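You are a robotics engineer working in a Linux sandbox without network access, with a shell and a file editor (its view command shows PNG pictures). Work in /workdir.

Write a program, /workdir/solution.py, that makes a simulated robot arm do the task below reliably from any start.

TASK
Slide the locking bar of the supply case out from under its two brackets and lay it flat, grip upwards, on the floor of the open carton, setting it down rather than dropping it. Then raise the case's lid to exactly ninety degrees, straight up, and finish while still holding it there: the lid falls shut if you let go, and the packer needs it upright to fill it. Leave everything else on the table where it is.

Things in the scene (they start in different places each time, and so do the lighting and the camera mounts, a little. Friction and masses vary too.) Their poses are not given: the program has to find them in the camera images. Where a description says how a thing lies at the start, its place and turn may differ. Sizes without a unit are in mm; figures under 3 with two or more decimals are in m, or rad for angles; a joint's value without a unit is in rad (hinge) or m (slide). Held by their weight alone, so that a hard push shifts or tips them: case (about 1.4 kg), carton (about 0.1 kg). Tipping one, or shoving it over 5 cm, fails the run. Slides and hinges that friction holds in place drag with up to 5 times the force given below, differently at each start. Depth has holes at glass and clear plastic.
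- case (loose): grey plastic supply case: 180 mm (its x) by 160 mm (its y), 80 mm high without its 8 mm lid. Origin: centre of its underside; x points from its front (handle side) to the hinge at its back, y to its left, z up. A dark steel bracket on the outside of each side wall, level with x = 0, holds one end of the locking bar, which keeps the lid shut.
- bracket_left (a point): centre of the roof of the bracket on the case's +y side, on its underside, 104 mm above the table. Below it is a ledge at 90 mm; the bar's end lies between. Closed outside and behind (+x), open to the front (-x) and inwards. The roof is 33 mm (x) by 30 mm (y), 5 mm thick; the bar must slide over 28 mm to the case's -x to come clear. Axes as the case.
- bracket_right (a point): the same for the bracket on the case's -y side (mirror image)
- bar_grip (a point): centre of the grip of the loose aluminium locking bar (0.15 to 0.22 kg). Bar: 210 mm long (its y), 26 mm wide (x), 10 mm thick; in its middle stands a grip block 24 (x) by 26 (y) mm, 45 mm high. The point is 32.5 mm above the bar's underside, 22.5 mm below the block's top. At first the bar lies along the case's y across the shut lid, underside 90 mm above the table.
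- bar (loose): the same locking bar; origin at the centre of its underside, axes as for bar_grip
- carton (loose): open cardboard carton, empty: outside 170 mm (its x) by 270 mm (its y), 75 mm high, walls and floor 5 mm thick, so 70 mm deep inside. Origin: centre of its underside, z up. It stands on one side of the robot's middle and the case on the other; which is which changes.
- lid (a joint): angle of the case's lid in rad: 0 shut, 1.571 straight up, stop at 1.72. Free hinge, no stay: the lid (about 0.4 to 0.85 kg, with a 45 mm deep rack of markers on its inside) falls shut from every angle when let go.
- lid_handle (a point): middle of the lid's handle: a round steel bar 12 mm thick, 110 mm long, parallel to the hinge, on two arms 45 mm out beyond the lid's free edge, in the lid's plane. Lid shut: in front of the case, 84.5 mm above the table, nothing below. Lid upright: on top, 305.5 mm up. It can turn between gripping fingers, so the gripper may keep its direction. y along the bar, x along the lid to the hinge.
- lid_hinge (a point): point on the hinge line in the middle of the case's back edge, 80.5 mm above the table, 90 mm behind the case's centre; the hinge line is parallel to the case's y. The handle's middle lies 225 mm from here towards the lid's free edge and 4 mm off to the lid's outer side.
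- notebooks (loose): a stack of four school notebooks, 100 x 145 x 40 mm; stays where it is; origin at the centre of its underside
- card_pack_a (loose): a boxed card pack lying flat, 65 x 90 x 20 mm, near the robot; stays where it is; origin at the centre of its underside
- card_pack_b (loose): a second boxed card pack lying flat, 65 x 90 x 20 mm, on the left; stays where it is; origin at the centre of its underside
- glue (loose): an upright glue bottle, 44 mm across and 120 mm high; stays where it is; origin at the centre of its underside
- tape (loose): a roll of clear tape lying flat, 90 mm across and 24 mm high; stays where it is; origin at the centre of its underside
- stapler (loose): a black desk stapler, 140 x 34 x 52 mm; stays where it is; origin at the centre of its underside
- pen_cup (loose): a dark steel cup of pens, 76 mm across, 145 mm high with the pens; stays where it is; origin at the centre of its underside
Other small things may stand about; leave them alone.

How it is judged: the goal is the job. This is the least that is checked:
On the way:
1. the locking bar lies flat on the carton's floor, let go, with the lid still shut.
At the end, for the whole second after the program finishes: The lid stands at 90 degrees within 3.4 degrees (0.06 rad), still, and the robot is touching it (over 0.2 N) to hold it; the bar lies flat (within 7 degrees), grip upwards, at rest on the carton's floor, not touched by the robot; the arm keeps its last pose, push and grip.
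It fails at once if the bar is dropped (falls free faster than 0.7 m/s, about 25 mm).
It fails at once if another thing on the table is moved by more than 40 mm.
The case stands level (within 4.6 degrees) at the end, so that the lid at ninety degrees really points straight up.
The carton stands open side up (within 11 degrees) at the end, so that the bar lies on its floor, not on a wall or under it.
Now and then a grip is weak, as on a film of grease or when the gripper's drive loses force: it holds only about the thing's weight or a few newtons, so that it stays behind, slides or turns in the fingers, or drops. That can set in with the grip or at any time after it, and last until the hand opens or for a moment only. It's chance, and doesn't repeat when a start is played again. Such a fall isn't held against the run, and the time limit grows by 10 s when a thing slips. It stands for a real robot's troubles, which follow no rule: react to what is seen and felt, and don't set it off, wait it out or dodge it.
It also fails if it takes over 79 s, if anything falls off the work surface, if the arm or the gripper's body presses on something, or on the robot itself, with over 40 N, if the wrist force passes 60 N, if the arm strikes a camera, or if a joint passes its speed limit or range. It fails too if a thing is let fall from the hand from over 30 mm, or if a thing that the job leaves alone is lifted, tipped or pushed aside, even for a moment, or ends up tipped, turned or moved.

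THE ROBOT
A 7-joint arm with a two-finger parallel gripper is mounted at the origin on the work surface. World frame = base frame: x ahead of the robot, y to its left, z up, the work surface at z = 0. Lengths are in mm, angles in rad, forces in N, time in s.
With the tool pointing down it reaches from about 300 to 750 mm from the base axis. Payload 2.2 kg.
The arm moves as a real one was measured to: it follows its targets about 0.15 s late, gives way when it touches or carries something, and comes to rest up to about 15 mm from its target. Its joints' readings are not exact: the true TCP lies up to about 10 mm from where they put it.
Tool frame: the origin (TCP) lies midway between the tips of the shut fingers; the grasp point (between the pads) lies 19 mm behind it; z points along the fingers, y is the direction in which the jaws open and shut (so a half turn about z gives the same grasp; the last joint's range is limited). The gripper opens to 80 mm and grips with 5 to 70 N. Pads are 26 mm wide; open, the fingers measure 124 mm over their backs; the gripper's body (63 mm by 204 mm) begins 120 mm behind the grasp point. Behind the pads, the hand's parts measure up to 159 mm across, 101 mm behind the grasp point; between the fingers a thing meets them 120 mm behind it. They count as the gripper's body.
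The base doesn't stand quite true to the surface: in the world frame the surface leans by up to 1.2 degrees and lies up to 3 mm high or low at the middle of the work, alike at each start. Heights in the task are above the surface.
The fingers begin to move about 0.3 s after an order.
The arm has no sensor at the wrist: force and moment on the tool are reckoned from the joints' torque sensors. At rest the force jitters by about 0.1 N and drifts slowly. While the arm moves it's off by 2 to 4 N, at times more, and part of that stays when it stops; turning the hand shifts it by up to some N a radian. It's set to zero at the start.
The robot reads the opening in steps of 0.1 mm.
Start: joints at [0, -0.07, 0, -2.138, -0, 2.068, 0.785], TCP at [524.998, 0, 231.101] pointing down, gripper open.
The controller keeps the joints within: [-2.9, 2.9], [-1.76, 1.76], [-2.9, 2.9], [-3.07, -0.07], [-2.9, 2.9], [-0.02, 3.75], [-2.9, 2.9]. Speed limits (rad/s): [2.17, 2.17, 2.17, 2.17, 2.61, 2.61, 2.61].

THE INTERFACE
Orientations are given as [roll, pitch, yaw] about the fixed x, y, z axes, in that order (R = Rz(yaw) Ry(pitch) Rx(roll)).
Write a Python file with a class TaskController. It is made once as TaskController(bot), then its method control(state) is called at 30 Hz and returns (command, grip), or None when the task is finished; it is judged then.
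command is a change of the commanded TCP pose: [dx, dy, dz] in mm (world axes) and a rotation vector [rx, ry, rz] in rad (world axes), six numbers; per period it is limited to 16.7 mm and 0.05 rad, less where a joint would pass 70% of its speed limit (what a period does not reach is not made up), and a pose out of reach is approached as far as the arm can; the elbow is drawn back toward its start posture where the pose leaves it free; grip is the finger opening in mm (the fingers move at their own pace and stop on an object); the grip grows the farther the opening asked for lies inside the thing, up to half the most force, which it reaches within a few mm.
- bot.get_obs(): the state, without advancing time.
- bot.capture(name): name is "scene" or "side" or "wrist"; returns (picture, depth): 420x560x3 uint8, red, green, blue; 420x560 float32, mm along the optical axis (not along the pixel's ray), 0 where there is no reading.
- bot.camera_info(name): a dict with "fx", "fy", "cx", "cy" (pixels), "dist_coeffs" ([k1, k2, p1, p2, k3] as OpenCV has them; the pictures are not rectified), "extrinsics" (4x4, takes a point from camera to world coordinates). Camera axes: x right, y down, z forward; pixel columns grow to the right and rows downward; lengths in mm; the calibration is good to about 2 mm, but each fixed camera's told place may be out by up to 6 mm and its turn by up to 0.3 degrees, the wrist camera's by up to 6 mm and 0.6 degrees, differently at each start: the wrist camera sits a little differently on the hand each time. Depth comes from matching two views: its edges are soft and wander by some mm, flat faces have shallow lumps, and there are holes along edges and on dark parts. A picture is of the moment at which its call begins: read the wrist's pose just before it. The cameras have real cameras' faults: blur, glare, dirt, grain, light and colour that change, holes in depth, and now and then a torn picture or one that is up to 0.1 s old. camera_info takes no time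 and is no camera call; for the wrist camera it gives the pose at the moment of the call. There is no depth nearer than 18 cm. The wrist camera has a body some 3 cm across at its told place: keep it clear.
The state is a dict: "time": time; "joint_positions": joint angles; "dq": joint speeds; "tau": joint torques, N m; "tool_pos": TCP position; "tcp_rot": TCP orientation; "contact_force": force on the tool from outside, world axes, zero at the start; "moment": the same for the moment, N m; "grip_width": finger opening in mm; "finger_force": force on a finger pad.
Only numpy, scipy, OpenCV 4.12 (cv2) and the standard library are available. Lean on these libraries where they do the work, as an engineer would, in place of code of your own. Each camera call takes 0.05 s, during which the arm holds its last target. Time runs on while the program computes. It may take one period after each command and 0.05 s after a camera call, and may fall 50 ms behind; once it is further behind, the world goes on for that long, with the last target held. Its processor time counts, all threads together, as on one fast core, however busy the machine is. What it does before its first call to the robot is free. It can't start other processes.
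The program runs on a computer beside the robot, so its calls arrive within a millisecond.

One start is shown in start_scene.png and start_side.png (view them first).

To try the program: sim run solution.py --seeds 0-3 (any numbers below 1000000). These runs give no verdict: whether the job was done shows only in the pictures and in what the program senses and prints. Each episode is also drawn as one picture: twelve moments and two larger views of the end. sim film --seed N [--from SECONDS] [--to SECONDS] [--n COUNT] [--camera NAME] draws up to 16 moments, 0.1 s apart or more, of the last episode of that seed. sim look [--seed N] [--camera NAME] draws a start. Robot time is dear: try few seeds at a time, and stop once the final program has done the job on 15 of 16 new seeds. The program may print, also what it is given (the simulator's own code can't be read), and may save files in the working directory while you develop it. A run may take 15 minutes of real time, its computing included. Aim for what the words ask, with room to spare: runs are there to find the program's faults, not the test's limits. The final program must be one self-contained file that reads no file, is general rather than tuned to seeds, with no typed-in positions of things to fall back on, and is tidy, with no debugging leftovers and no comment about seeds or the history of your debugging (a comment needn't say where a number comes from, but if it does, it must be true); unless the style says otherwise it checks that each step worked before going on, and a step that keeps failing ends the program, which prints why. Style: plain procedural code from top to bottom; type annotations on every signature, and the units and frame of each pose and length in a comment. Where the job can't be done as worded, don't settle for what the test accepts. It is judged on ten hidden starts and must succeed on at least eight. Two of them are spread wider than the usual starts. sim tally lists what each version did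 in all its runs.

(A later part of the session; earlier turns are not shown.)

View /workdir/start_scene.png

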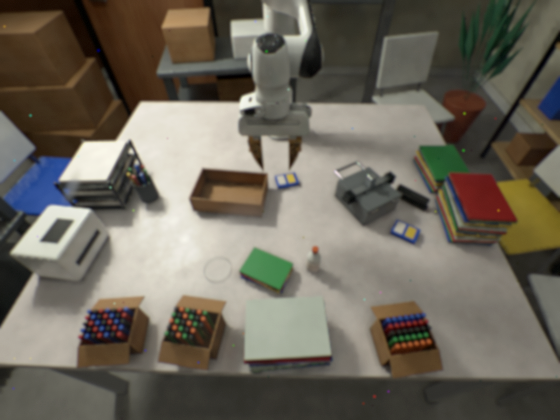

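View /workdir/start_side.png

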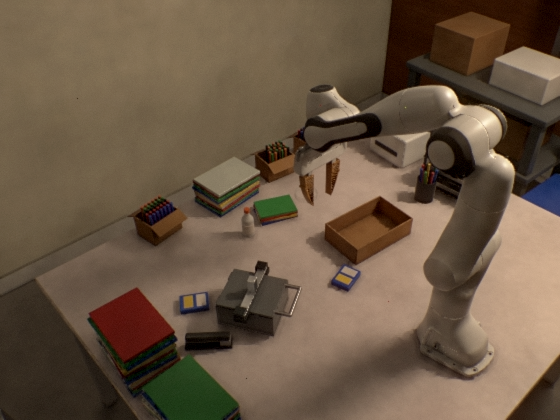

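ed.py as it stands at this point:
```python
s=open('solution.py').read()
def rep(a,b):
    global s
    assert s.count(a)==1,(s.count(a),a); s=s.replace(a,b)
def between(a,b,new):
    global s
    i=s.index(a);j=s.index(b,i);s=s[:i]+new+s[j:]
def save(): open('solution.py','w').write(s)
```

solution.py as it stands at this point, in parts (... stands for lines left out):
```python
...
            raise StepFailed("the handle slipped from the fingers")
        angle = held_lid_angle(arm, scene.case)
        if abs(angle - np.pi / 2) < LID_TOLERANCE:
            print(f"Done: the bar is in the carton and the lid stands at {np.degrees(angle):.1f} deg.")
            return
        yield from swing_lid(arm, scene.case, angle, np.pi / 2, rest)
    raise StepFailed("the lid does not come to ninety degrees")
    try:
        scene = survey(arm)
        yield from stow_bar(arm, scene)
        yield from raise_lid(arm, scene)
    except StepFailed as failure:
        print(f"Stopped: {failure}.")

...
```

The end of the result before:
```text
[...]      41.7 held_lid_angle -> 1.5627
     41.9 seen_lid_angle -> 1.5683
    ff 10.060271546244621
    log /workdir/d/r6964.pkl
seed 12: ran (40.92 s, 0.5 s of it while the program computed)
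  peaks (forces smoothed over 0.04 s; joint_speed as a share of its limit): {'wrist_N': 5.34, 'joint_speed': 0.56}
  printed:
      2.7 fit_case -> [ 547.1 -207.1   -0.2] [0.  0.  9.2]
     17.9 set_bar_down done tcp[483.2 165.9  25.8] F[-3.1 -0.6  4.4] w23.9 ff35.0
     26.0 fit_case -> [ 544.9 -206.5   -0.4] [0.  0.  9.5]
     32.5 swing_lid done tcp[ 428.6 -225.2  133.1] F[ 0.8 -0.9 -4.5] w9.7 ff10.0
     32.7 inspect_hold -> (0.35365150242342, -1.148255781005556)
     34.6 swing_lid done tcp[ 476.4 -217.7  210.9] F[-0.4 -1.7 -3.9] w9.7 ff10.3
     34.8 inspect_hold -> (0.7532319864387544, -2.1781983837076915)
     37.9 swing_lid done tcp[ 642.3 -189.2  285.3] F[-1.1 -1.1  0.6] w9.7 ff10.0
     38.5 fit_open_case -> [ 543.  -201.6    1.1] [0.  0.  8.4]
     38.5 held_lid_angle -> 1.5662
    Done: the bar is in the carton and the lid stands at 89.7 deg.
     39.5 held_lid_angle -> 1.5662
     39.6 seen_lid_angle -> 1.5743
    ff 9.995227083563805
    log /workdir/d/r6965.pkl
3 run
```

```bash
cd /workdir; python3 - <<'E'
from ed import *
rep('''            print(f"Done: the bar is in the carton and the lid stands at {np.degrees(angle):.1f} deg.")\n''','')
rep('''        yield from raise_lid(arm, scene)
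''','''        print("The bar lies flat in the carton.")
        place = scene.case.pos  # mm
        yield from raise_lid(arm, scene)
        print(f"The lid is held at {np.degrees(held_lid_angle(arm, scene.case)):.1f} degrees; "
              f"the case has crept {np.linalg.norm((scene.case.pos - place)[:2]):.0f} mm.")
''')
save()
E
awk 'length>100{print FILENAME":"FNR": "length}' solution.py; cat -n solution.py | sed -n '1,420p'
```

```bash
cd /workdir; cat -n solution.py | sed -n '420,900p'
```

```text
solution.py:236: 104
solution.py:519: 101
solution.py:802: 101
     1	"""Move the case's locking bar into the carton, then raise the lid and hold it upright.
     2	
     3	Units are mm, rad, N and s throughout. Frames:
     4	  world   the robot's base frame, in which the robot reports and is commanded.
     5	  table   the world frame turned about its origin so that z is normal to the work surface.
     6	          Every pose is in this frame unless its comment says otherwise.
     7	  case, carton, bar, tool   the things' own frames, as the task defines them.
     8	
     9	The steps that take time are generators: each yield is one control period's command.
    10	"""
    11	from collections import deque
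    12	from collections.abc import Callable, Generator
    13	from contextlib import suppress
    14	from dataclasses import dataclass, field
    15	from typing import Any
    16	
    17	import cv2
    18	import numpy as np
    19	from scipy import ndimage, optimize
    20	from scipy.spatial.transform import Rotation
    21	
    22	Array = np.ndarray
    23	Command = tuple[Array, float]  # (TCP change: mm and rad, world frame; finger opening, mm)
    24	Steps = Generator[Command, None, Any]
    25	
    26	# Robot
    27	PERIOD = 1 / 30  # s
    28	LAG_PERIODS = 5  # periods by which the arm trails its target
    29	TRIM_GAIN = 3.0  # 1/s, of the integrator that removes the arm's resting error
    30	OPEN = 80.0  # mm, finger opening
    31	FIRM_GRIP = 35.0  # N, pad force when the opening asked for lies well inside a thing
    32	PAD_HALF_WIDTH = 13.0  # mm, tool x
    33	UP = np.array([0.0, 0.0, 1.0])  # table frame
    34	TOOL_DOWN = Rotation.from_euler("x", np.pi)  # tool pointing down, in an upright frame
    35	
    36	# Case: mm, case frame. A box is (centre, half sizes).
    37	LID_TOP = 88.0
    38	BRACKET_TOP = 109.0
    39	CASE_BODY = ((0.0, 0.0), (89.0, 79.0))
    40	CASE_WALLS = ((0.0, 0.0), (87.0, 77.0))
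    41	CASE_BRACKETS = ((1.5, 0.0), (16.5, 111.0))
    42	CASE_HANDLE = ((-135.0, 0.0), (6.0, 55.0))
    43	CASE_WITH_HANDLE = ((-25.0, 0.0), (122.0, 80.0))
    44	HANDLE = np.array([-135.0, 0.0, 84.5])
    45	HINGE = np.array([90.0, 0.0, 80.5])
    46	HANDLE_THICKNESS = 12.0
    47	
    48	# Carton: mm, carton frame
    49	CARTON_WALLS = ((0.0, 0.0), (81.5, 131.5))
    50	CARTON_FLOOR = 5.0
    51	CARTON_TOP = 75.0
    52	
    53	# Bar: mm, bar frame
    54	BAR_SLAB = ((0.0, 0.0, 5.0), (13.0, 105.0, 5.0))
    55	BAR_BLOCK = ((0.0, 0.0, 32.5), (12.0, 13.0, 22.5))
    56	BAR_GRIP_WIDTH = 26.0
    57	BAR_TCP = np.array([0.0, 0.0, 21.0])  # where the fingertips go
    58	
    59	# Plan
    60	LOOK_HEIGHT = 205.0  # mm, TCP z for looking down with the wrist camera
    61	BAR_ROLL = 1.05  # rad by which a bar on its side is rolled to stand it up
    62	LANDING_SPEED = 11.0  # mm/s
    63	BAR_CLEAR_X = -46.0  # mm, case x to which the bar is slid
    64	HANDLE_DEPTH = 30.0  # mm, tool z from the shut lid's handle to the fingertips
    65	HANDLE_SQUEEZE = 10.0  # N, light enough for the handle to turn between the pads
    66	LID_TOLERANCE = 0.018  # rad
    67	LEAN_RATIO = 0.22  # the hand leans by this share of the lid's angle, to extend the arm's reach
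    68	LID_CHECKS = (0.35, 0.75)  # rad, lid angles at which the hold on the handle is checked
    69	HANDLE_SLIP = 8.0  # mm along the fingers, beyond which the handle is gripped afresh
    70	VIEW_SHIFTS = (0.0, 30.0, -30.0, 15.0, -15.0)  # mm sideways: each attempt looks from a new place
    71	
    72	# Height map of the work area: mm, table frame
    73	MAP_CELL = 5.0
    74	MAP_ORIGIN = np.array([150.0, -620.0])
    75	MAP_SHAPE = (150, 248)
    76	MAP_CEILING = 190.0
    77	
    78	
    79	class StepFailed(Exception):
    80	    """A step did not work; the message says why."""
    81	
    82	
    83	@dataclass
    84	class Pose:
    85	    pos: Array  # mm
    86	    rot: Rotation
    87	
    88	
    89	@dataclass
    90	class Scene:
    91	    """What is known of the things on the table."""
    92	
    93	    case: Pose
    94	    carton: Pose
    95	    others: Array  # mm, height map of all else that stands about
    96	
    97	
    98	@dataclass
    99	class Arm:
   100	    """The robot's latest state and the servo loop's memory."""
   101	
   102	    bot: Any
   103	    state: dict = field(default_factory=dict)
   104	    level: Rotation = field(default_factory=Rotation.identity)  # world frame to table frame
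   105	    hand_fix: Rotation = field(default_factory=Rotation.identity)  # reported tool turn to true
   106	    camera_fix: Array = field(default_factory=lambda: np.zeros(3))  # mm, wrist camera frame
   107	    goal: Pose | None = None  # wanted TCP pose
   108	    sent: Pose | None = None  # commanded TCP pose
   109	    trim: Array = field(default_factory=lambda: np.zeros(6))  # mm and rad added to the goal
   110	    recent: deque = field(default_factory=lambda: deque(maxlen=LAG_PERIODS + 1))  # past goals
   111	    grip: float = OPEN  # mm
   112	
   113	
   114	# ---------------------------------------------------------------- geometry
   115	
   116	def flat_pose(x: float, y: float, yaw: float, z: float = 0.0) -> Pose:
   117	    """Pose of a thing that stands level at (x, y, z) mm, turned by yaw rad."""
   118	    return Pose(np.array([x, y, z]), Rotation.from_euler("z", yaw))
   119	
   120	
   121	def yaw_of(rot: Rotation) -> float:
   122	    """Heading of a frame's x axis, rad."""
   123	    axis = rot.apply([1.0, 0.0, 0.0])
   124	    return float(np.arctan2(axis[1], axis[0]))
   125	
   126	
   127	def from_frame(frame: Pose, points: Any) -> Array:
   128	    """Points in the given frame to the table frame, mm."""
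   129	    return frame.rot.apply(points) + frame.pos
   130	
   131	
   132	def to_frame(frame: Pose, points: Array) -> Array:
   133	    """Points in the table frame to the given frame, mm."""
   134	    return (points - frame.pos) @ frame.rot.as_matrix()
   135	
   136	
   137	def box_distance(points: Array, box: tuple) -> Array:
   138	    """Signed distance (mm, negative inside) to a 2D or 3D box in the points' frame."""
   139	    centre, half = box
   140	    beyond = np.abs(points[..., :len(centre)] - centre) - half
   141	    return np.linalg.norm(np.maximum(beyond, 0), axis=-1) + np.minimum(beyond.max(axis=-1), 0)
   142	
   143	
   144	def case_distance(points: Array) -> Array:
   145	    """Signed distance (mm) to the shut case's outline seen from above; case frame."""
   146	    return np.min([box_distance(points, b) for b in (CASE_BODY, CASE_BRACKETS, CASE_HANDLE)], 0)
   147	
   148	
   149	def bar_distance(points: Array) -> Array:
   150	    """Signed distance (mm) to the bar's surface; bar frame."""
   151	    return np.minimum(box_distance(points, BAR_SLAB), box_distance(points, BAR_BLOCK))
   152	
   153	
   154	def thin(points: Array, count: int) -> Array:
   155	    """At most count of the points, evenly picked."""
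   156	    return points[np.linspace(0, len(points) - 1, min(count, len(points))).astype(int)]
   157	
   158	
   159	# ---------------------------------------------------------------- motion
   160	
   161	def tcp(arm: Arm) -> Pose:
   162	    """Measured TCP pose."""
   163	    rot = arm.hand_fix * arm.level * Rotation.from_euler("xyz", arm.state["tcp_rot"])
   164	    return Pose(arm.level.apply(arm.state["tool_pos"]), rot)
   165	
   166	
   167	def force(arm: Arm) -> Array:
   168	    """Force on the tool, N, table frame."""
   169	    return arm.level.apply(arm.state["contact_force"])
   170	
   171	
   172	def tick(arm: Arm, goal: Pose) -> Steps:
   173	    """Steer towards the goal for one period, trimming out the arm's friction and sag."""
   174	    arm.goal = goal
   175	    arm.recent.append(goal)
   176	    due, now = arm.recent[0], tcp(arm)
   177	    error = np.r_[due.pos - now.pos, (due.rot * now.rot.inv()).as_rotvec()]
   178	    if np.linalg.norm(goal.pos - due.pos) < 20.0:
   179	        arm.trim[:3] += TRIM_GAIN * PERIOD * np.clip(error[:3], -8.0, 8.0)
   180	        if (goal.rot * due.rot.inv()).magnitude() < 0.05:
   181	            arm.trim[3:] += TRIM_GAIN * PERIOD * np.clip(error[3:], -0.03, 0.03)
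   182	    limit = np.repeat([90.0, 0.35], 3)  # mm, rad
   183	    arm.trim = np.clip(arm.trim, -limit, limit)
   184	    shift = goal.pos + arm.trim[:3] - arm.sent.pos
   185	    turn = (Rotation.from_rotvec(arm.trim[3:]) * goal.rot * arm.sent.rot.inv()).as_rotvec()
   186	    shift *= min(1.0, 16.0 / (np.linalg.norm(shift) + 1e-9))
   187	    turn *= min(1.0, 0.048 / (np.linalg.norm(turn) + 1e-9))
   188	    arm.sent = Pose(arm.sent.pos + shift, Rotation.from_rotvec(turn) * arm.sent.rot)
   189	    yield arm.level.inv().apply([shift, turn]).ravel(), arm.grip
   190	
   191	
   192	def wait(arm: Arm, seconds: float) -> Steps:
   193	    """Hold the goal."""
   194	    for _ in range(round(seconds / PERIOD)):
   195	        yield from tick(arm, arm.goal)
   196	
   197	
   198	def off_goal(arm: Arm) -> float:
   199	    """Distance of the TCP from its goal, mm."""
   200	    return float(np.linalg.norm(tcp(arm).pos - arm.goal.pos))
   201	
   202	
   203	def settle(arm: Arm, tolerance: float, timeout: float = 1.5) -> Steps:
   204	    """Hold the goal until the TCP rests within tolerance (mm) of it, or for timeout (s)."""
   205	    for _ in range(round(timeout / PERIOD)):
   206	        if (off_goal(arm) < tolerance
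   207	                and (tcp(arm).rot * arm.goal.rot.inv()).magnitude() < 0.01 * tolerance
   208	                and np.abs(arm.state["dq"]).max() < 0.04):
   209	            return
   210	        yield from tick(arm, arm.goal)
   211	
   212	
   213	def ease(seconds: float) -> Array:
   214	    """A smooth rise from 0 to 1, one value a period."""
   215	    return 0.5 - 0.5 * np.cos(np.linspace(0, np.pi, round(seconds / PERIOD) + 1)[1:])
   216	
   217	
   218	def yielding(load: Array, free: Array, allowed: float) -> Array:
   219	    """One period's retreat (mm) from a load beyond allowed (N), along the unit vectors in free."""
   220	    along = free @ load
   221	    excess = along - np.clip(along, -allowed, allowed)
   222	    return np.clip(2.0 * excess, -15.0, 15.0) * PERIOD @ free
   223	
   224	
   225	def move(arm: Arm, target: Pose, speed: float, stop: Callable[[], bool] | None = None,
   226	         give: Callable[[], Array] | None = None) -> Steps:
   227	    """Move straight to the target at a mean speed in mm/s. Return False if stop() cut it short.
   228	
   229	    give() is a shift (mm) that is added to the path in each period.
   230	    """
   231	    start = arm.goal
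   232	    shift, turn = target.pos - start.pos, (target.rot * start.rot.inv()).as_rotvec()
   233	    given = np.zeros(3)
   234	    distance = np.linalg.norm(shift)
   235	    sweep = np.arctan2(target.pos[1], target.pos[0]) - np.arctan2(start.pos[1], start.pos[0])
   236	    joint_travel = max(2.2 * np.linalg.norm(turn[:2]), abs(sweep), abs(turn[2] - sweep))  # rad, roughly
   237	    for share in ease(max(distance / speed, np.sqrt(distance / 90.0), joint_travel / 0.95, 0.3)):
   238	        if stop and stop():
   239	            arm.goal = shifted(arm, np.clip(tcp(arm).pos - arm.goal.pos, -15.0, 15.0))
   240	            return False
   241	        if give:
   242	            given += give()
   243	        yield from tick(arm, Pose(start.pos + share * shift + given,
   244	                                  Rotation.from_rotvec(share * turn) * start.rot))
   245	    return True
   246	
   247	
   248	def shifted(arm: Arm, shift: Array) -> Pose:
   249	    """The present goal moved by shift, mm."""
   250	    return Pose(arm.goal.pos + shift, arm.goal.rot)
   251	
   252	
   253	def pushed(arm: Arm, direction: Array, limit: float) -> Callable[[], bool]:
   254	    """A test for whether the force along direction has grown by limit (N) from now."""
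   255	    rest = force(arm)
   256	    return lambda: bool((force(arm) - rest) @ direction > limit)
   257	
   258	
   259	def close_on(arm: Arm, width: float, bite: float, what: str) -> Steps:
   260	    """Grip a thing of the given width (mm), letting the hand centre itself on it."""
   261	    rest, jaw_axis = force(arm), arm.goal.rot.apply([[0.0, 1.0, 0.0]])
   262	    arm.grip = width - bite
   263	    widths: deque = deque(maxlen=5)
   264	    for count in range(60):
   265	        yield from tick(arm, shifted(arm, yielding(force(arm) - rest, jaw_axis, 2.0)))
   266	        widths.append(arm.state["grip_width"])
   267	        if count > 18 and np.ptp(widths) < 0.3:
   268	            break
   269	    if lost(arm) or abs(widths[-1] - width) > 5.0:
   270	        raise StepFailed(f"the fingers closed to {widths[-1]:.1f} mm, not on {what}")
   271	
   272	
   273	def lost(arm: Arm) -> bool:
   274	    """Whether the fingers have closed on nothing."""
   275	    return bool(arm.state["grip_width"] < arm.grip + 1.5 and arm.state["finger_force"] < 0.3)
   276	
   277	
   278	def let_go(arm: Arm, opening: float, height: float) -> Steps:
   279	    """Open the fingers to opening (mm) and draw them clear, to TCP z = height (mm) or more."""
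   280	    arm.grip = opening
   281	    for _ in range(40):
   282	        if arm.state["grip_width"] > opening - 6.0:
   283	            break
   284	        yield from tick(arm, arm.goal)
   285	    back = -arm.goal.rot.apply(UP)
   286	    yield from move(arm, shifted(arm, back * max(height - arm.goal.pos[2], 40.0) / back[2]), 170.0)
   287	
   288	
   289	# ---------------------------------------------------------------- cameras
   290	
   291	def camera_rays(info: dict, pixels: Array) -> Array:
   292	    """Rays (camera frame, z = 1) through pixels given as (column, row)."""
   293	    matrix = np.array([[info["fx"], 0, info["cx"]], [0, info["fy"], info["cy"]], [0, 0, 1]])
   294	    rays = cv2.undistortPoints(pixels.astype(np.float64)[:, None], matrix,
   295	                               np.asarray(info["dist_coeffs"]))[:, 0]
   296	    return np.c_[rays, np.ones(len(rays))]
   297	
   298	
   299	def steady_depth(arm: Arm, camera: str) -> Array:
   300	    """Depth image (mm): the median of three, which outvotes a torn or stale one."""
   301	    return np.median([arm.bot.capture(camera)[1] for _ in range(3)], axis=0)
   302	
   303	
   304	def point_cloud(arm: Arm, camera: str) -> Array:
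   305	    """What a camera sees, as points in the table frame, mm."""
   306	    info = arm.bot.camera_info(camera)
   307	    depth = steady_depth(arm, camera)
   308	    rows, columns = np.nonzero((depth > 0) & (depth < 2300.0))
   309	    points = camera_rays(info, np.c_[columns, rows]) * depth[rows, columns, None]
   310	    if camera == "wrist":
   311	        points += arm.camera_fix
   312	    extrinsics = np.asarray(info["extrinsics"])
   313	    return (points @ extrinsics[:3, :3].T + extrinsics[:3, 3]) @ arm.level.as_matrix().T
   314	
   315	
   316	def surface_plane(points: Array) -> Array:
   317	    """Fit the work surface as z = a x + b y + c (mm, the points' frame); return (a, b, c)."""
   318	    points = thin(points[(points[:, 0] > 150) & (points[:, 0] < 850)
   319	                         & (np.abs(points[:, 1]) < 600) & (np.abs(points[:, 2]) < 35)], 8000)
   320	    if len(points) < 1000:
   321	        raise StepFailed("the work surface is not in view")
   322	    terms = np.c_[points[:, :2], np.ones(len(points))]
   323	    plane = np.array([0.0, 0.0, np.median(points[:, 2])])
   324	    for band in (15.0, 8.0, 5.0, 3.0, 3.0, 2.5):  # mm
   325	        near = np.abs(terms @ plane - points[:, 2]) < band
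   326	        plane = np.linalg.lstsq(terms[near], points[near, 2], rcond=None)[0]
   327	    return plane
   328	
   329	
   330	def levelling(plane: Array) -> Rotation:
   331	    """The least rotation that makes a plane (a, b, c) horizontal."""
   332	    return Rotation.align_vectors([UP], [[-plane[0], -plane[1], 1.0]])[0]
   333	
   334	
   335	def fixed_view(arm: Arm, camera: str) -> tuple[Array, Array]:
   336	    """A fixed camera's points (mm, z = height above the surface) and its surface plane."""
   337	    points = point_cloud(arm, camera)
   338	    plane = surface_plane(points)
   339	    anchor = np.array([500.0, 0.0, 0.0])  # mm, the middle of the work
   340	    on_plane = anchor + UP * (plane @ [anchor[0], anchor[1], 1.0])
   341	    return levelling(plane).apply(points - on_plane) + anchor, plane
   342	
   343	
   344	def wrist_view(arm: Arm) -> tuple[Array, float]:
   345	    """The wrist camera's points (mm, z = height above the surface) and the surface's z (mm).
   346	
   347	    The surface is level in the table frame, so any lean it shows is an error in the hand's
   348	    reported turn. That is taken out of the points and kept for steering.
   349	    """
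   350	    arm.state = arm.bot.get_obs()
   351	    hand = tcp(arm).pos
   352	    points = point_cloud(arm, "wrist")
   353	    plane = surface_plane(points)
   354	    fix = levelling(plane)
   355	    arm.sent = Pose(arm.sent.pos, fix * arm.hand_fix.inv() * arm.sent.rot)
   356	    arm.hand_fix = fix
   357	    surface = float((fix.apply([0.0, 0.0, plane[2]] - hand) + hand)[2])
   358	    return fix.apply(points - hand) + hand - UP * surface, surface
   359	
   360	
   361	def calibrate_wrist_camera(arm: Arm) -> None:
   362	    """Find how far the wrist camera sits off its told place, from the open fingertips' corners."""
   363	    info = arm.bot.camera_info("wrist")
   364	    near = ndimage.binary_opening(steady_depth(arm, "wrist") < 240.0, np.ones((3, 3)))
   365	    world_to_camera = np.linalg.inv(info["extrinsics"])
   366	    hand = Pose(np.asarray(arm.state["tool_pos"]), Rotation.from_euler("xyz", arm.state["tcp_rot"]))
   367	    offsets = []
   368	    for side in (-1, 1):  # left and right in the picture
   369	        corner = from_frame(hand, [PAD_HALF_WIDTH, side * arm.state["grip_width"] / 2, 0.0])
   370	        told = (world_to_camera @ np.r_[corner, 1.0])[:3]  # mm, camera frame
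   371	        column = round(info["cx"] + info["fx"] * told[0] / told[2])
   372	        row = round(info["cy"] + info["fy"] * told[1] / told[2])
   373	        # A window on the tip whose columns run outwards from the gap between the fingers.
   374	        columns = column + side * np.arange(-20, 60)
   375	        labels = ndimage.label(near[row - 20:row + 45, columns])[0]
   376	        finger = labels == np.bincount(labels[labels > 0], minlength=2).argmax()
   377	        edge = int(np.median(finger[30:45].argmax(axis=1)))
   378	        along = np.arange(4, 30)
   379	        tops = finger[:, np.minimum(edge + along, len(columns) - 1)].argmax(axis=0)
   380	        pixel = np.array([[columns[edge], row - 20 + np.polyfit(along, tops, 1)[1]]])
   381	        offsets.append(told - camera_rays(info, pixel)[0] * told[2])
   382	    if np.linalg.norm(offsets[0] - offsets[1]) < 6.0:
   383	        arm.camera_fix = np.mean(offsets, axis=0)
   384	    else:
   385	        print("The fingertips are not seen clearly: using the wrist camera's told place.")
   386	
   387	
   388	# ---------------------------------------------------------------- finding things
   389	
   390	def map_cells(points: Array) -> tuple[Array, Array]:
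   391	    """Height map indices of the points, clipped to the map's border."""
   392	    cells = np.clip((points[:, :2] - MAP_ORIGIN) // MAP_CELL, 0, np.subtract(MAP_SHAPE, 1))
   393	    return tuple(cells.astype(int).T)
   394	
   395	
   396	def map_points() -> Array:
   397	    """The centre of every cell of the height map, mm, at z = 0."""
   398	    cells = np.moveaxis(np.indices(MAP_SHAPE), 0, -1)
   399	    return np.dstack([MAP_ORIGIN + (cells + 0.5) * MAP_CELL, np.zeros(MAP_SHAPE)])
   400	
   401	
   402	def height_map(points: Array) -> Array:
   403	    """Greatest height (mm) in each cell of the work area, leaving out the arm overhead."""
   404	    points = points[points[:, 2] < MAP_CEILING]
   405	    heights = np.zeros(MAP_SHAPE)
   406	    np.maximum.at(heights, map_cells(points), points[:, 2])
   407	    heights[[0, -1]] = heights[:, [0, -1]] = 0.0
   408	    return heights
   409	
   410	
   411	def case_template(points: Array) -> Array:
   412	    """Matching weights for the case at points in its frame."""
   413	    body = (box_distance(points, CASE_BODY) < 0) | (box_distance(points, CASE_BRACKETS) < 0)
   414	    around = (box_distance(points, ((10.0, 0.0), (100.0, 105.0))) < 0) & ~body
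   415	    handle = box_distance(points, CASE_HANDLE) < 2.0
   416	    return body / body.sum() - 0.7 * around / around.sum() + 0.1 * handle / handle.sum()
   417	
   418	
   419	def carton_template(points: Array) -> Array:
   420	    """Matching weights for the carton at points in its frame."""
```

```text
   420	    """Matching weights for the carton at points in its frame."""
   421	    distance = box_distance(points, CARTON_WALLS)
   422	    rim, inside = np.abs(distance) < 5.5, distance < -16.0
   423	    return rim / rim.sum() - 1.5 * inside / inside.sum()
   424	
   425	
   426	def match(mask: Array, template: Callable[[Array], Array], what: str) -> Pose:
   427	    """Rough pose of a thing in a mask over the height map, with its x away from the robot."""
   428	    span = np.arange(-33, 34) * MAP_CELL
   429	    grid = np.stack(np.meshgrid(span, span, [0.0], indexing="ij"), axis=-1)[:, :, 0]
   430	    best_score, best = 0.5, None
   431	    for yaw in np.radians(np.arange(-90, 90, 4)):
   432	        weights = template(to_frame(flat_pose(0.0, 0.0, yaw), grid)).astype(np.float32)
   433	        scores = cv2.filter2D(mask.astype(np.float32), -1, weights, borderType=cv2.BORDER_CONSTANT)
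   434	        cell = np.unravel_index(scores.argmax(), scores.shape)
   435	        if scores[cell] > best_score:
   436	            best_score = scores[cell]
   437	            best = flat_pose(*(MAP_ORIGIN + (np.array(cell) + 0.5) * MAP_CELL), yaw)
   438	    if best is None:
   439	        raise StepFailed(f"{what} is not to be seen")
   440	    return best
   441	
   442	
   443	def fit_outline(points: Array, guess: Pose, misfit: Callable[[Array], Array], surface: float,
   444	                what: str) -> Pose:
   445	    """Refine a level pose so that misfit (mm, of points in the thing's frame) is least."""
   446	    params = np.array([*guess.pos[:2], yaw_of(guess.rot)])
   447	    for reach, scale in ((50.0, 8.0), (8.0, 2.0)):  # mm
   448	        near = thin(points[misfit(to_frame(flat_pose(*params), points)) < reach], 6000)
   449	        if len(near) < 500:
   450	            raise StepFailed(f"the wrist camera does not see {what}")
   451	        params = optimize.least_squares(
   452	            lambda p: misfit(to_frame(flat_pose(*p), near)), params, x_scale=[1.0, 1.0, 0.01],
   453	            loss="cauchy", f_scale=scale, ftol=1e-4, max_nfev=25).x
   454	    return flat_pose(*params, z=surface)
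   455	
   456	
   457	def fit_case(points: Array, guess: Pose, surface: float) -> Pose:
   458	    """Pose of the shut case in a wrist view."""
   459	    top = points[(points[:, 2] > LID_TOP - 8.0) & (points[:, 2] < BRACKET_TOP + 4.0)]
   460	    case = fit_outline(top, guess, lambda p: np.maximum(case_distance(p) + 2.0, 0.0), surface,
   461	                       "the case")
   462	    if np.sum(box_distance(to_frame(case, top), CASE_HANDLE) < 0) < 60:
   463	        raise StepFailed("the lid's handle is not where a shut lid would have it")
   464	    return case
   465	
   466	
   467	def fit_open_case(points: Array, guess: Pose, surface: float) -> Pose:
   468	    """Pose of the open case in a wrist view, from its front and side walls."""
   469	    walls = points[(points[:, 2] > 45.0) & (points[:, 2] < 84.0)]
   470	    walls = walls[to_frame(guess, walls)[:, 0] < 40.0]
   471	    case = fit_outline(walls, guess, lambda p: np.abs(box_distance(p, CASE_WALLS)), surface,
   472	                       "the open case")
   473	    front_wall = ((-CASE_WALLS[1][0], 0.0), (4.0, 65.0))
   474	    if np.sum(box_distance(to_frame(case, walls), front_wall) < 0) < 150:
   475	        raise StepFailed("the wrist camera does not see the open case's front wall")
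   476	    return case
   477	
   478	
   479	def fit_carton(points: Array, guess: Pose, surface: float) -> Pose:
   480	    """Pose of the carton in a wrist view."""
   481	    walls = points[(points[:, 2] > 25.0) & (points[:, 2] < CARTON_TOP + 5.0)]
   482	    return fit_outline(walls, guess, lambda p: np.abs(box_distance(p, CARTON_WALLS)), surface,
   483	                       "the carton")
   484	
   485	
   486	def fit_bar(points: Array, surface: float) -> Pose:
   487	    """Pose of the bar, whichever way up, from points (mm, z above the surface) that show it."""
   488	    if len(points) < 400:
   489	        raise StepFailed("the wrist camera does not see the bar")
   490	    points = thin(points, 900) + UP * surface
   491	    middle = points.mean(axis=0)
   492	    length = np.linalg.svd(points - middle, full_matrices=False)[2][0]
   493	    across = np.cross(length, UP) / np.linalg.norm(np.cross(length, UP))
   494	    upright = Rotation.from_matrix(np.c_[across, length, np.cross(across, length)])
   495	    middle += length * np.percentile((points - middle) @ length, [1, 99]).mean()
   496	    best_cost, best = np.inf, None
   497	    # Each start is a roll about the bar's length and the bar-frame point (mm) then seen on top.
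   498	    for roll, seen in ((0.0, (0, 0, 16)), (np.pi / 2, (-12, 0, 14)), (-np.pi / 2, (12, 0, 14))):
   499	        rot = upright * Rotation.from_euler("y", roll)
   500	        start = middle - rot.apply(seen)
   501	        fit = optimize.least_squares(
   502	            lambda p: bar_distance(to_frame(Pose(start + p[:3], rot * Rotation.from_rotvec(p[3:])),
   503	                                            points)),
   504	            np.zeros(6), x_scale=np.repeat([1.0, 0.02], 3), loss="soft_l1", ftol=1e-4, max_nfev=40)
   505	        if fit.cost < best_cost:
   506	            best_cost = fit.cost
   507	            best = Pose(start + fit.x[:3], rot * Rotation.from_rotvec(fit.x[3:]))
   508	    local = to_frame(best, points)
   509	    on_bar = np.abs(bar_distance(local)) < 3.0
   510	    if on_bar.mean() < 0.7 or np.sum(on_bar & (local[:, 2] > 40.0)) < 15:
   511	        raise StepFailed("what the wrist camera sees is not shaped like the bar")
   512	    # Of the bar's two like poses, take the one that keeps the last joint well within its range.
   513	    if best.rot.apply([0.0, 1.0, 0.0]) @ [-0.3, 1.0, 0.0] < 0:
   514	        best.rot = best.rot * Rotation.from_euler("z", np.pi)
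   515	    return best
   516	
   517	
   518	def loose_points(points: Array, scene: Scene) -> Array:
   519	    """The points (mm, z above the surface) that show neither case, carton nor other known things."""
   520	    points = points[(points[:, 2] > 6.0) & (points[:, 2] < 170.0)]
   521	    height, in_case = points[:, 2], to_frame(scene.case, points)
   522	    off_walls = box_distance(to_frame(scene.carton, points), CARTON_WALLS)
   523	    known = (box_distance(in_case, CASE_WITH_HANDLE) < 8.0) & (height < LID_TOP + 6.0)
   524	    known |= ((box_distance(in_case, CASE_BRACKETS) < 6.0) & (np.abs(in_case[:, 1]) > 76.0)
   525	              & (height < BRACKET_TOP + 6.0))
   526	    known |= (np.abs(off_walls) < 8.0) & (height < CARTON_TOP + 4.0)
   527	    known |= (off_walls < 0) & (height < CARTON_FLOOR + 5.0)
   528	    others = ndimage.maximum_filter(scene.others, 7)[map_cells(points)]
   529	    known |= (others > 0) & (height < others + 10.0)
   530	    return points[~known]
   531	
   532	
   533	def largest_blob(points: Array, around: Array, radius: float) -> Array:
   534	    """The biggest connected cluster among the points within radius (mm) of around."""
   535	    points = points[np.linalg.norm(points[:, :2] - around[:2], axis=1) < radius]
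   536	    counts = np.zeros(MAP_SHAPE)
   537	    np.add.at(counts, map_cells(points), 1)
   538	    labels = ndimage.label(ndimage.binary_dilation(counts >= 4), np.ones((3, 3)))[0]
   539	    of_point = labels[map_cells(points)]
   540	    return points[(of_point > 0)
   541	                  & (of_point == np.bincount(of_point[of_point > 0], minlength=1).argmax())]
   542	
   543	
   544	# ---------------------------------------------------------------- the job
   545	
   546	def survey(arm: Arm) -> Scene:
   547	    """Set up the table frame and find the case and the carton roughly, with the fixed cameras."""
   548	    calibrate_wrist_camera(arm)
   549	    views = [fixed_view(arm, camera) for camera in ("scene", "side")]
   550	    arm.level = levelling(np.mean([plane for _, plane in views], axis=0))
   551	    arm.goal = arm.sent = tcp(arm)
   552	    heights = height_map(np.vstack([points for points, _ in views]))
   553	    case = match((heights > 76.0) & (heights < 150.0), case_template, "the case")
   554	    carton = match((heights > 45.0) & (heights < 85.0), carton_template, "the carton")
   555	    others = ndimage.median_filter(heights, 3)
   556	    others[(others < 14.0) | (case_distance(to_frame(case, map_points())) < 20.0)
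   557	           | (box_distance(to_frame(case, map_points()), CASE_WITH_HANDLE) < 15.0)
   558	           | (box_distance(to_frame(carton, map_points()), CARTON_WALLS) < 20.0)] = 0.0
   559	    return Scene(case, carton, others)
   560	
   561	
   562	def find_bar(arm: Arm, scene: Scene, near: Pose, view_shift: float) -> Steps:
   563	    """Look down at the place near, from view_shift (mm) aside, and return the bar's pose.
   564	
   565	    The poses of the case and the carton are renewed if they are in view.
   566	    """
   567	    over = flat_pose(*near.pos[:2], yaw_of(near.rot))
   568	    arm.grip = OPEN
   569	    yield from move(arm, Pose(from_frame(over, [-60.0, view_shift, LOOK_HEIGHT]),
   570	                              over.rot * TOOL_DOWN), 260.0)
   571	    yield from settle(arm, 10.0)
   572	    points, surface = wrist_view(arm)
   573	    if np.linalg.norm((scene.case.pos - near.pos)[:2]) < 120.0:
   574	        scene.case = fit_case(points, scene.case, surface)
   575	    if np.linalg.norm((scene.carton.pos - near.pos)[:2]) < 250.0:
   576	        scene.carton = fit_carton(points, scene.carton, surface)
   577	    return fit_bar(largest_blob(loose_points(points, scene), near.pos, 250.0), surface)
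   578	
   579	
   580	def carry_height(scene: Scene, start: Pose, end: Pose) -> float:
   581	    """Height (mm above the surface) at which the bar clears all between two of its poses."""
   582	    tall = scene.others > BRACKET_TOP - 15.0
   583	    places, heights = map_points()[tall], scene.others[tall]
   584	    top = BRACKET_TOP
   585	    for share in np.linspace(0.0, 1.0, 20):
   586	        place = (1 - share) * start.pos + share * end.pos
   587	        yaw = (1 - share) * yaw_of(start.rot) + share * yaw_of(end.rot)
   588	        gaps = box_distance(to_frame(flat_pose(*place[:2], yaw), places), BAR_SLAB)
   589	        top = np.max(heights[gaps < 25.0], initial=top)
   590	    return float(top + 25.0)
   591	
   592	
   593	def reach_for(arm: Arm, grasp: Pose, opening: float, what: str) -> Steps:
   594	    """Bring the TCP to a grasp pose along the fingers' direction, with them opening (mm) apart."""
   595	    arm.grip = opening
   596	    yield from move(arm, Pose(from_frame(grasp, [0.0, 0.0, -55.0]), grasp.rot), 130.0)
   597	    yield from settle(arm, 3.0, 0.6)
   598	    if off_goal(arm) > 8.0:
   599	        yield from settle(arm, 6.0, 2.0)
   600	    if off_goal(arm) > 8.0:
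   601	        raise StepFailed(f"the arm does not reach {what}")
   602	    if not (yield from move(arm, grasp, 45.0, pushed(arm, UP, 7.0))):
   603	        raise StepFailed(f"the fingers met something on the way to {what}")
   604	    yield from settle(arm, 1.2, 1.0)
   605	
   606	
   607	def grasp_bar(arm: Arm, bar: Pose) -> Steps:
   608	    """Grip the bar's block from above, with the jaws closing along the bar."""
   609	    grasp = Pose(from_frame(bar, BAR_TCP), bar.rot * TOOL_DOWN)
   610	    yield from reach_for(arm, grasp, BAR_GRIP_WIDTH + 26.0, "the bar's grip")
   611	    yield from close_on(arm, BAR_GRIP_WIDTH, 12.0, "the bar's grip")
   612	
   613	
   614	def stand_bar_up(arm: Arm, bar: Pose) -> Steps:
   615	    """Roll a bar that lies on its side so far that, let go, it settles on its underside."""
   616	    side = np.sign(bar.rot.apply([1.0, 0.0, 0.0])[2])  # which way along the bar's x is up
   617	    # The hand leans towards the block at first and the other way at last; the arm's reach
   618	    # decides how the roll is shared between the two.
   619	    radius = np.linalg.norm(bar.pos[:2])  # mm
   620	    outwards = bar.rot.apply(UP)[:2] @ bar.pos[:2] / radius
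   621	    lean = BAR_ROLL / 2 + outwards * np.interp(radius, [450.0, 700.0], [0.15, -0.2])
   622	    grasp = Pose(from_frame(bar, [-side * 2.0, 0.0, 32.0]),
   623	                 bar.rot * Rotation.from_euler("y", side * (np.pi / 2 - lean)) * TOOL_DOWN)
   624	    yield from reach_for(arm, grasp, BAR_GRIP_WIDTH + 26.0, "the bar's grip")
   625	    yield from close_on(arm, BAR_GRIP_WIDTH, 12.0, "the bar's grip")
   626	    roll = Rotation.from_rotvec(side * BAR_ROLL * bar.rot.apply([0.0, 1.0, 0.0]))
   627	    edge = from_frame(bar, [-side * 13.0, 0.0, 0.0])  # mm, the slab's edge on which it rolls
   628	    rolled = Pose(edge + roll.apply(grasp.pos - edge) + UP * 10.0, roll * grasp.rot)
   629	    yield from move(arm, shifted(arm, UP * 20.0), 50.0)
   630	    if not (yield from move(arm, rolled, 50.0, lambda: lost(arm))):
   631	        raise StepFailed("the bar slipped while being rolled")
   632	    yield from wait(arm, 0.3)
   633	    yield from lower_until_borne(arm, rolled.pos[2] - 16.0)
   634	
   635	
   636	def slide_bar_clear(arm: Arm, case: Pose, bar: Pose) -> Steps:
   637	    """Slide the gripped bar to the case's front, if an end of it is at a bracket."""
   638	    ends = to_frame(case, from_frame(bar, [[0.0, -105.0, 0.0], [0.0, 105.0, 0.0]]))
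   639	    caught = (box_distance(ends, CASE_BRACKETS) < 20.0) & (np.abs(ends[:, 2] - 92.0) < 10.0)
   640	    if not caught.any():
   641	        return
   642	    forward, across = case.rot.apply([1.0, 0.0, 0.0]), case.rot.as_matrix().T[1:]
   643	    rest, blocked = force(arm), pushed(arm, forward, 9.0)
   644	    target = shifted(arm, forward * (BAR_CLEAR_X - ends[caught, 0].max()) + UP * 1.5)
   645	    if not (yield from move(arm, target, 30.0, lambda: blocked() or lost(arm),
   646	                            lambda: yielding(force(arm) - rest, across, 2.0))):
   647	        raise StepFailed("the bar did not slide out of its brackets")
   648	    yield from settle(arm, 3.0, 0.4)
   649	
   650	
   651	def carry_bar(arm: Arm, scene: Scene) -> Steps:
   652	    """Lift the gripped bar and bring it over the carton."""
   653	    if arm.state["finger_force"] < 0.75 * FIRM_GRIP:
   654	        raise StepFailed("the grip on the bar is too weak to carry it")
   655	    lifted = scene.case.pos[2] + carry_height(scene, arm.goal, scene.carton) + BAR_TCP[2]
   656	    droop = 105.0 * abs(arm.goal.rot.apply([0.0, 1.0, 0.0])[2])  # mm, of a slanting bar's low end
   657	    snagged = pushed(arm, -UP, 8.0)
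   658	    if not (yield from move(arm, shifted(arm, UP * (lifted + droop - arm.goal.pos[2])), 50.0,
   659	                            lambda: snagged() or lost(arm))):
   660	        raise StepFailed("the bar did not come up with the hand")
   661	    yield from wait(arm, 0.15)
   662	    over = Pose(np.r_[scene.carton.pos[:2], lifted], scene.carton.rot * TOOL_DOWN)
   663	    if not (yield from move(arm, over, 170.0, lambda: lost(arm))):
   664	        raise StepFailed("the bar slipped from the fingers on the way")
   665	    yield from settle(arm, 10.0)
   666	
   667	
   668	def lower_until_borne(arm: Arm, lowest: float) -> Steps:
   669	    """Lower the hand slowly until something bears what it holds, at most to TCP z = lowest (mm)."""
   670	    landed = pushed(arm, UP, 4.0)
   671	    while arm.goal.pos[2] > lowest and not landed() and not lost(arm):
   672	        yield from tick(arm, shifted(arm, -UP * LANDING_SPEED * PERIOD))
   673	    arm.goal = Pose(tcp(arm).pos, arm.goal.rot)
   674	
   675	
   676	def set_bar_down(arm: Arm, scene: Scene) -> Steps:
   677	    """Lower the gripped bar on to the middle of the carton's floor."""
   678	    points, surface = wrist_view(arm)
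   679	    scene.carton = fit_carton(points, scene.carton, surface)
   680	    down = Pose(from_frame(scene.carton, BAR_TCP + UP * CARTON_FLOOR), scene.carton.rot * TOOL_DOWN)
   681	    yield from move(arm, Pose(np.r_[down.pos[:2], arm.goal.pos[2] - 15.0], down.rot), 80.0)
   682	    bumped = pushed(arm, UP, 7.0)
   683	    yield from move(arm, Pose(down.pos + UP * 12.0, down.rot), 80.0, lambda: bumped() or lost(arm))
   684	    yield from wait(arm, 0.3)
   685	    yield from lower_until_borne(arm, down.pos[2] - 15.0)
   686	
   687	
   688	def bar_is_stowed(bar: Pose, carton: Pose) -> bool:
   689	    """Whether the bar lies flat, grip upwards, on the carton's floor."""
   690	    place = to_frame(carton, bar.pos)
   691	    return bool(box_distance(place, CARTON_WALLS) < 0 and abs(place[2] - CARTON_FLOOR) < 5.0
   692	                and bar.rot.apply(UP)[2] > np.cos(0.1))
   693	
   694	
   695	def stow_bar(arm: Arm, scene: Scene) -> Steps:
   696	    """Move the bar to the carton's floor, from wherever it lies, until it is seen to lie there."""
   697	    near = scene.case  # where to look for the bar
   698	    for view_shift in VIEW_SHIFTS:
   699	        try:
   700	            bar = yield from find_bar(arm, scene, near, view_shift)
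   701	        except StepFailed as failure:
   702	            print(f"Looking again: {failure}.")
   703	            continue
   704	        if bar_is_stowed(bar, scene.carton):
   705	            return
   706	        try:
   707	            if bar.rot.apply(UP)[2] < np.cos(1.0):
   708	                yield from stand_bar_up(arm, bar)
   709	            else:
   710	                yield from grasp_bar(arm, bar)
   711	                yield from slide_bar_clear(arm, scene.case, bar)
   712	                yield from carry_bar(arm, scene)
   713	                yield from set_bar_down(arm, scene)
   714	        except StepFailed as failure:
   715	            print(f"Trying again: {failure}.")
   716	            if arm.state["finger_force"] > 0.3:
   717	                yield from lower_until_borne(arm, scene.case.pos[2] + BAR_TCP[2] - 10.0)
   718	        near = tcp(arm)
   719	        yield from let_go(arm, BAR_GRIP_WIDTH + 20.0, 160.0)
   720	    raise StepFailed("the bar was not seen lying flat in the carton after several attempts")
   721	
   722	
   723	def handle_place(case: Pose, angle: float) -> Array:
   724	    """Middle of the handle (mm) with the lid at angle (rad)."""
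   725	    return from_frame(case, HINGE + Rotation.from_euler("y", angle).apply(HANDLE - HINGE))
   726	
   727	
   728	def handle_depth(angle: float) -> float:
   729	    """How far (mm, tool z) the handle should lie behind the fingertips at a lid angle (rad).
   730	
   731	    As the round handle turns under the lid's weight it rolls along a pad towards the fingertips.
   732	    A path that ignored this would be too tight and shove the case.
   733	    """
   734	    return HANDLE_DEPTH - HANDLE_THICKNESS / 2 * angle * (1.0 + LEAN_RATIO)
   735	
   736	
   737	def handle_grasp(case: Pose, angle: float) -> Pose:
   738	    """TCP pose that holds the handle with the lid at angle (rad)."""
   739	    rot = case.rot * Rotation.from_euler("zy", [np.pi / 2, -LEAN_RATIO * angle]) * TOOL_DOWN
   740	    return Pose(handle_place(case, angle) + rot.apply([0.0, 0.0, handle_depth(angle)]), rot)
   741	
   742	
   743	def grasp_handle(arm: Arm, scene: Scene, view_shift: float) -> Steps:
   744	    """Find the shut lid's handle from view_shift (mm) aside and grip it from above.
   745	
   746	    Return the empty hand's force reading (N) at the handle.
   747	    """
   748	    arm.grip = OPEN
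   749	    lookout = from_frame(scene.case, [-110.0, view_shift - 45.0, LOOK_HEIGHT])
   750	    yield from move(arm, Pose(lookout, handle_grasp(scene.case, 0.0).rot), 260.0)
   751	    yield from settle(arm, 10.0)
   752	    points, surface = wrist_view(arm)
   753	    scene.case = fit_case(points, scene.case, surface)
   754	    yield from reach_for(arm, handle_grasp(scene.case, 0.0), HANDLE_THICKNESS + 24.0, "the handle")
   755	    rest = force(arm)
   756	    yield from close_on(arm, HANDLE_THICKNESS, 2.5, "the handle")
   757	    return rest
   758	
   759	
   760	def swing_lid(arm: Arm, case: Pose, start: float, end: float, rest: Array) -> Steps:
   761	    """Swing the gripped lid between two angles (rad), along an arc through the present TCP.
   762	
   763	    rest is the force reading (N) of the empty hand.
   764	    """
   765	    offset = tcp(arm).pos - handle_grasp(case, start).pos  # mm
   766	    for angle in start + (end - start) * ease(0.7 + 3.0 * abs(end - start)):
   767	        if lost(arm):
   768	            raise StepFailed("the handle slipped from the fingers")
   769	        load = force(arm) - rest  # N
   770	        if end == 0.0 and angle < 0.2 and load[2] > 2.0:
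   771	            return  # the lid is shut
   772	        excess = np.clip(arm.state["finger_force"] - HANDLE_SQUEEZE, -10.0, 10.0)  # N
   773	        arm.grip = float(np.clip(arm.grip + 0.1 * PERIOD * excess, 5.0, HANDLE_THICKNESS - 1.5))
   774	        lid_axes = (case.rot * Rotation.from_euler("y", angle)).as_matrix().T
   775	        offset += yielding(load, lid_axes[:2], 5.0)
   776	        grasp = handle_grasp(case, angle)
   777	        yield from tick(arm, Pose(grasp.pos + offset, grasp.rot))
   778	    yield from settle(arm, 3.0, 0.7)
   779	
   780	
   781	def inspect_hold(arm: Arm, case: Pose, angle: float) -> tuple[float, float]:
   782	    """Locate the handle from the outer face of the lid, which is part open at about angle (rad).
   783	
   784	    Return the lid's true angle (rad) and how far the handle has slipped out (mm, tool z).
   785	    """
   786	    points, surface = wrist_view(arm)
   787	    lid = Pose(from_frame(case, HINGE), case.rot * Rotation.from_euler("y", angle))
   788	    local = to_frame(lid, points + UP * surface)  # mm, lid frame: the case's axes when shut
   789	    face = thin(local[box_distance(local, ((-105.0, 0.0, 0.0), (60.0, 65.0, 40.0))) < 0], 2000)
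   790	    if len(face) < 300:
   791	        raise StepFailed("the lid has not come up with the hand")
   792	    slope, offset = optimize.least_squares(
   793	        lambda p: p[0] * face[:, 0] + p[1] - face[:, 2], [0.0, np.median(face[:, 2])],
   794	        x_scale=[0.01, 1.0], loss="cauchy", f_scale=2.0).x
   795	    # The handle is where the hand's axis crosses the plane just inside that face.
   796	    hand = tcp(arm)
   797	    tip, back = to_frame(lid, hand.pos), lid.rot.inv().apply(hand.rot.apply(-UP))
   798	    normal = np.array([-slope, 0.0, 1.0])
   799	    depth = (offset - (LID_TOP - HANDLE[2]) - normal @ tip) / (normal @ back)  # mm, tool z
   800	    rise = from_frame(hand, -UP * depth)[2] - surface - HINGE[2]  # mm, handle above hinge
   801	    lever = HANDLE - HINGE  # mm, case frame
   802	    angle = np.arcsin(np.clip(rise / np.linalg.norm(lever), -1, 1)) - np.arctan2(lever[2], -lever[0])
   803	    return float(angle), float(handle_depth(angle) - depth)
   804	
   805	
   806	def held_lid_angle(arm: Arm, case: Pose) -> float:
   807	    """Angle (rad) at which the lid's handle lies midway between the jaws."""
   808	    hand = tcp(arm)
   809	    return optimize.brentq(lambda angle: to_frame(hand, handle_place(case, angle))[1], 0.8, 2.2)
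   810	
   811	
   812	def true_up_lid(arm: Arm, scene: Scene, rest: Array) -> Steps:
   813	    """Measure the held lid against the case, which may have crept, and correct it until upright."""
   814	    for _ in range(5):
   815	        yield from wait(arm, 0.4)
   816	        points, surface = wrist_view(arm)
   817	        scene.case = fit_open_case(points, scene.case, surface)
   818	        if lost(arm):
   819	            raise StepFailed("the handle slipped from the fingers")
   820	        angle = held_lid_angle(arm, scene.case)
   821	        if abs(angle - np.pi / 2) < LID_TOLERANCE:
   822	            return
   823	        yield from swing_lid(arm, scene.case, angle, np.pi / 2, rest)
   824	    raise StepFailed("the lid does not come to ninety degrees")
   825	
   826	
   827	def raise_lid(arm: Arm, scene: Scene) -> Steps:
   828	    """Raise the lid to ninety degrees and keep hold of it."""
   829	    for view_shift in VIEW_SHIFTS:
   830	        angle = 0.0  # rad, of the lid at the last halt
   831	        try:
   832	            rest = yield from grasp_handle(arm, scene, view_shift)
   833	            for check in LID_CHECKS:
   834	                yield from swing_lid(arm, scene.case, angle, check, rest)
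   835	                angle = check
   836	                angle, slip = inspect_hold(arm, scene.case, angle)
   837	                if slip > HANDLE_SLIP:
   838	                    raise StepFailed(f"the handle has slid {slip:.0f} mm towards the fingertips")
   839	            yield from swing_lid(arm, scene.case, angle, np.pi / 2, rest)
   840	            angle = np.pi / 2
   841	            yield from true_up_lid(arm, scene, rest)
   842	            return
   843	        except StepFailed as failure:
   844	            if angle == np.pi / 2 and not lost(arm):
   845	                raise  # the lid is up: keep holding it
   846	            print(f"Trying again: {failure}.")
   847	            if angle > 0.0:
   848	                with suppress(StepFailed):  # a lid no longer held is shut already
   849	                    yield from swing_lid(arm, scene.case, angle, 0.0, rest)
   850	            yield from let_go(arm, HANDLE_THICKNESS + 24.0, 160.0)
   851	            yield from wait(arm, 0.8)  # a lid that slipped has to fall shut first
   852	    raise StepFailed("the lid could not be raised in several attempts")
   853	
   854	
   855	def run(arm: Arm) -> Steps:
   856	    """The whole job."""
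   857	    try:
   858	        scene = survey(arm)
   859	        yield from stow_bar(arm, scene)
   860	        print("The bar lies flat in the carton.")
   861	        place = scene.case.pos  # mm
   862	        yield from raise_lid(arm, scene)
   863	        print(f"The lid is held at {np.degrees(held_lid_angle(arm, scene.case)):.1f} degrees; "
   864	              f"the case has crept {np.linalg.norm((scene.case.pos - place)[:2]):.0f} mm.")
   865	    except StepFailed as failure:
   866	        print(f"Stopped: {failure}.")
   867	
   868	
   869	class TaskController:
   870	    def __init__(self, bot: Any) -> None:
   871	        self.arm = Arm(bot)
   872	        self.steps = run(self.arm)
   873	
   874	    def control(self, state: dict) -> Command | None:
   875	        self.arm.state = state
   876	        return next(self.steps, None)
```

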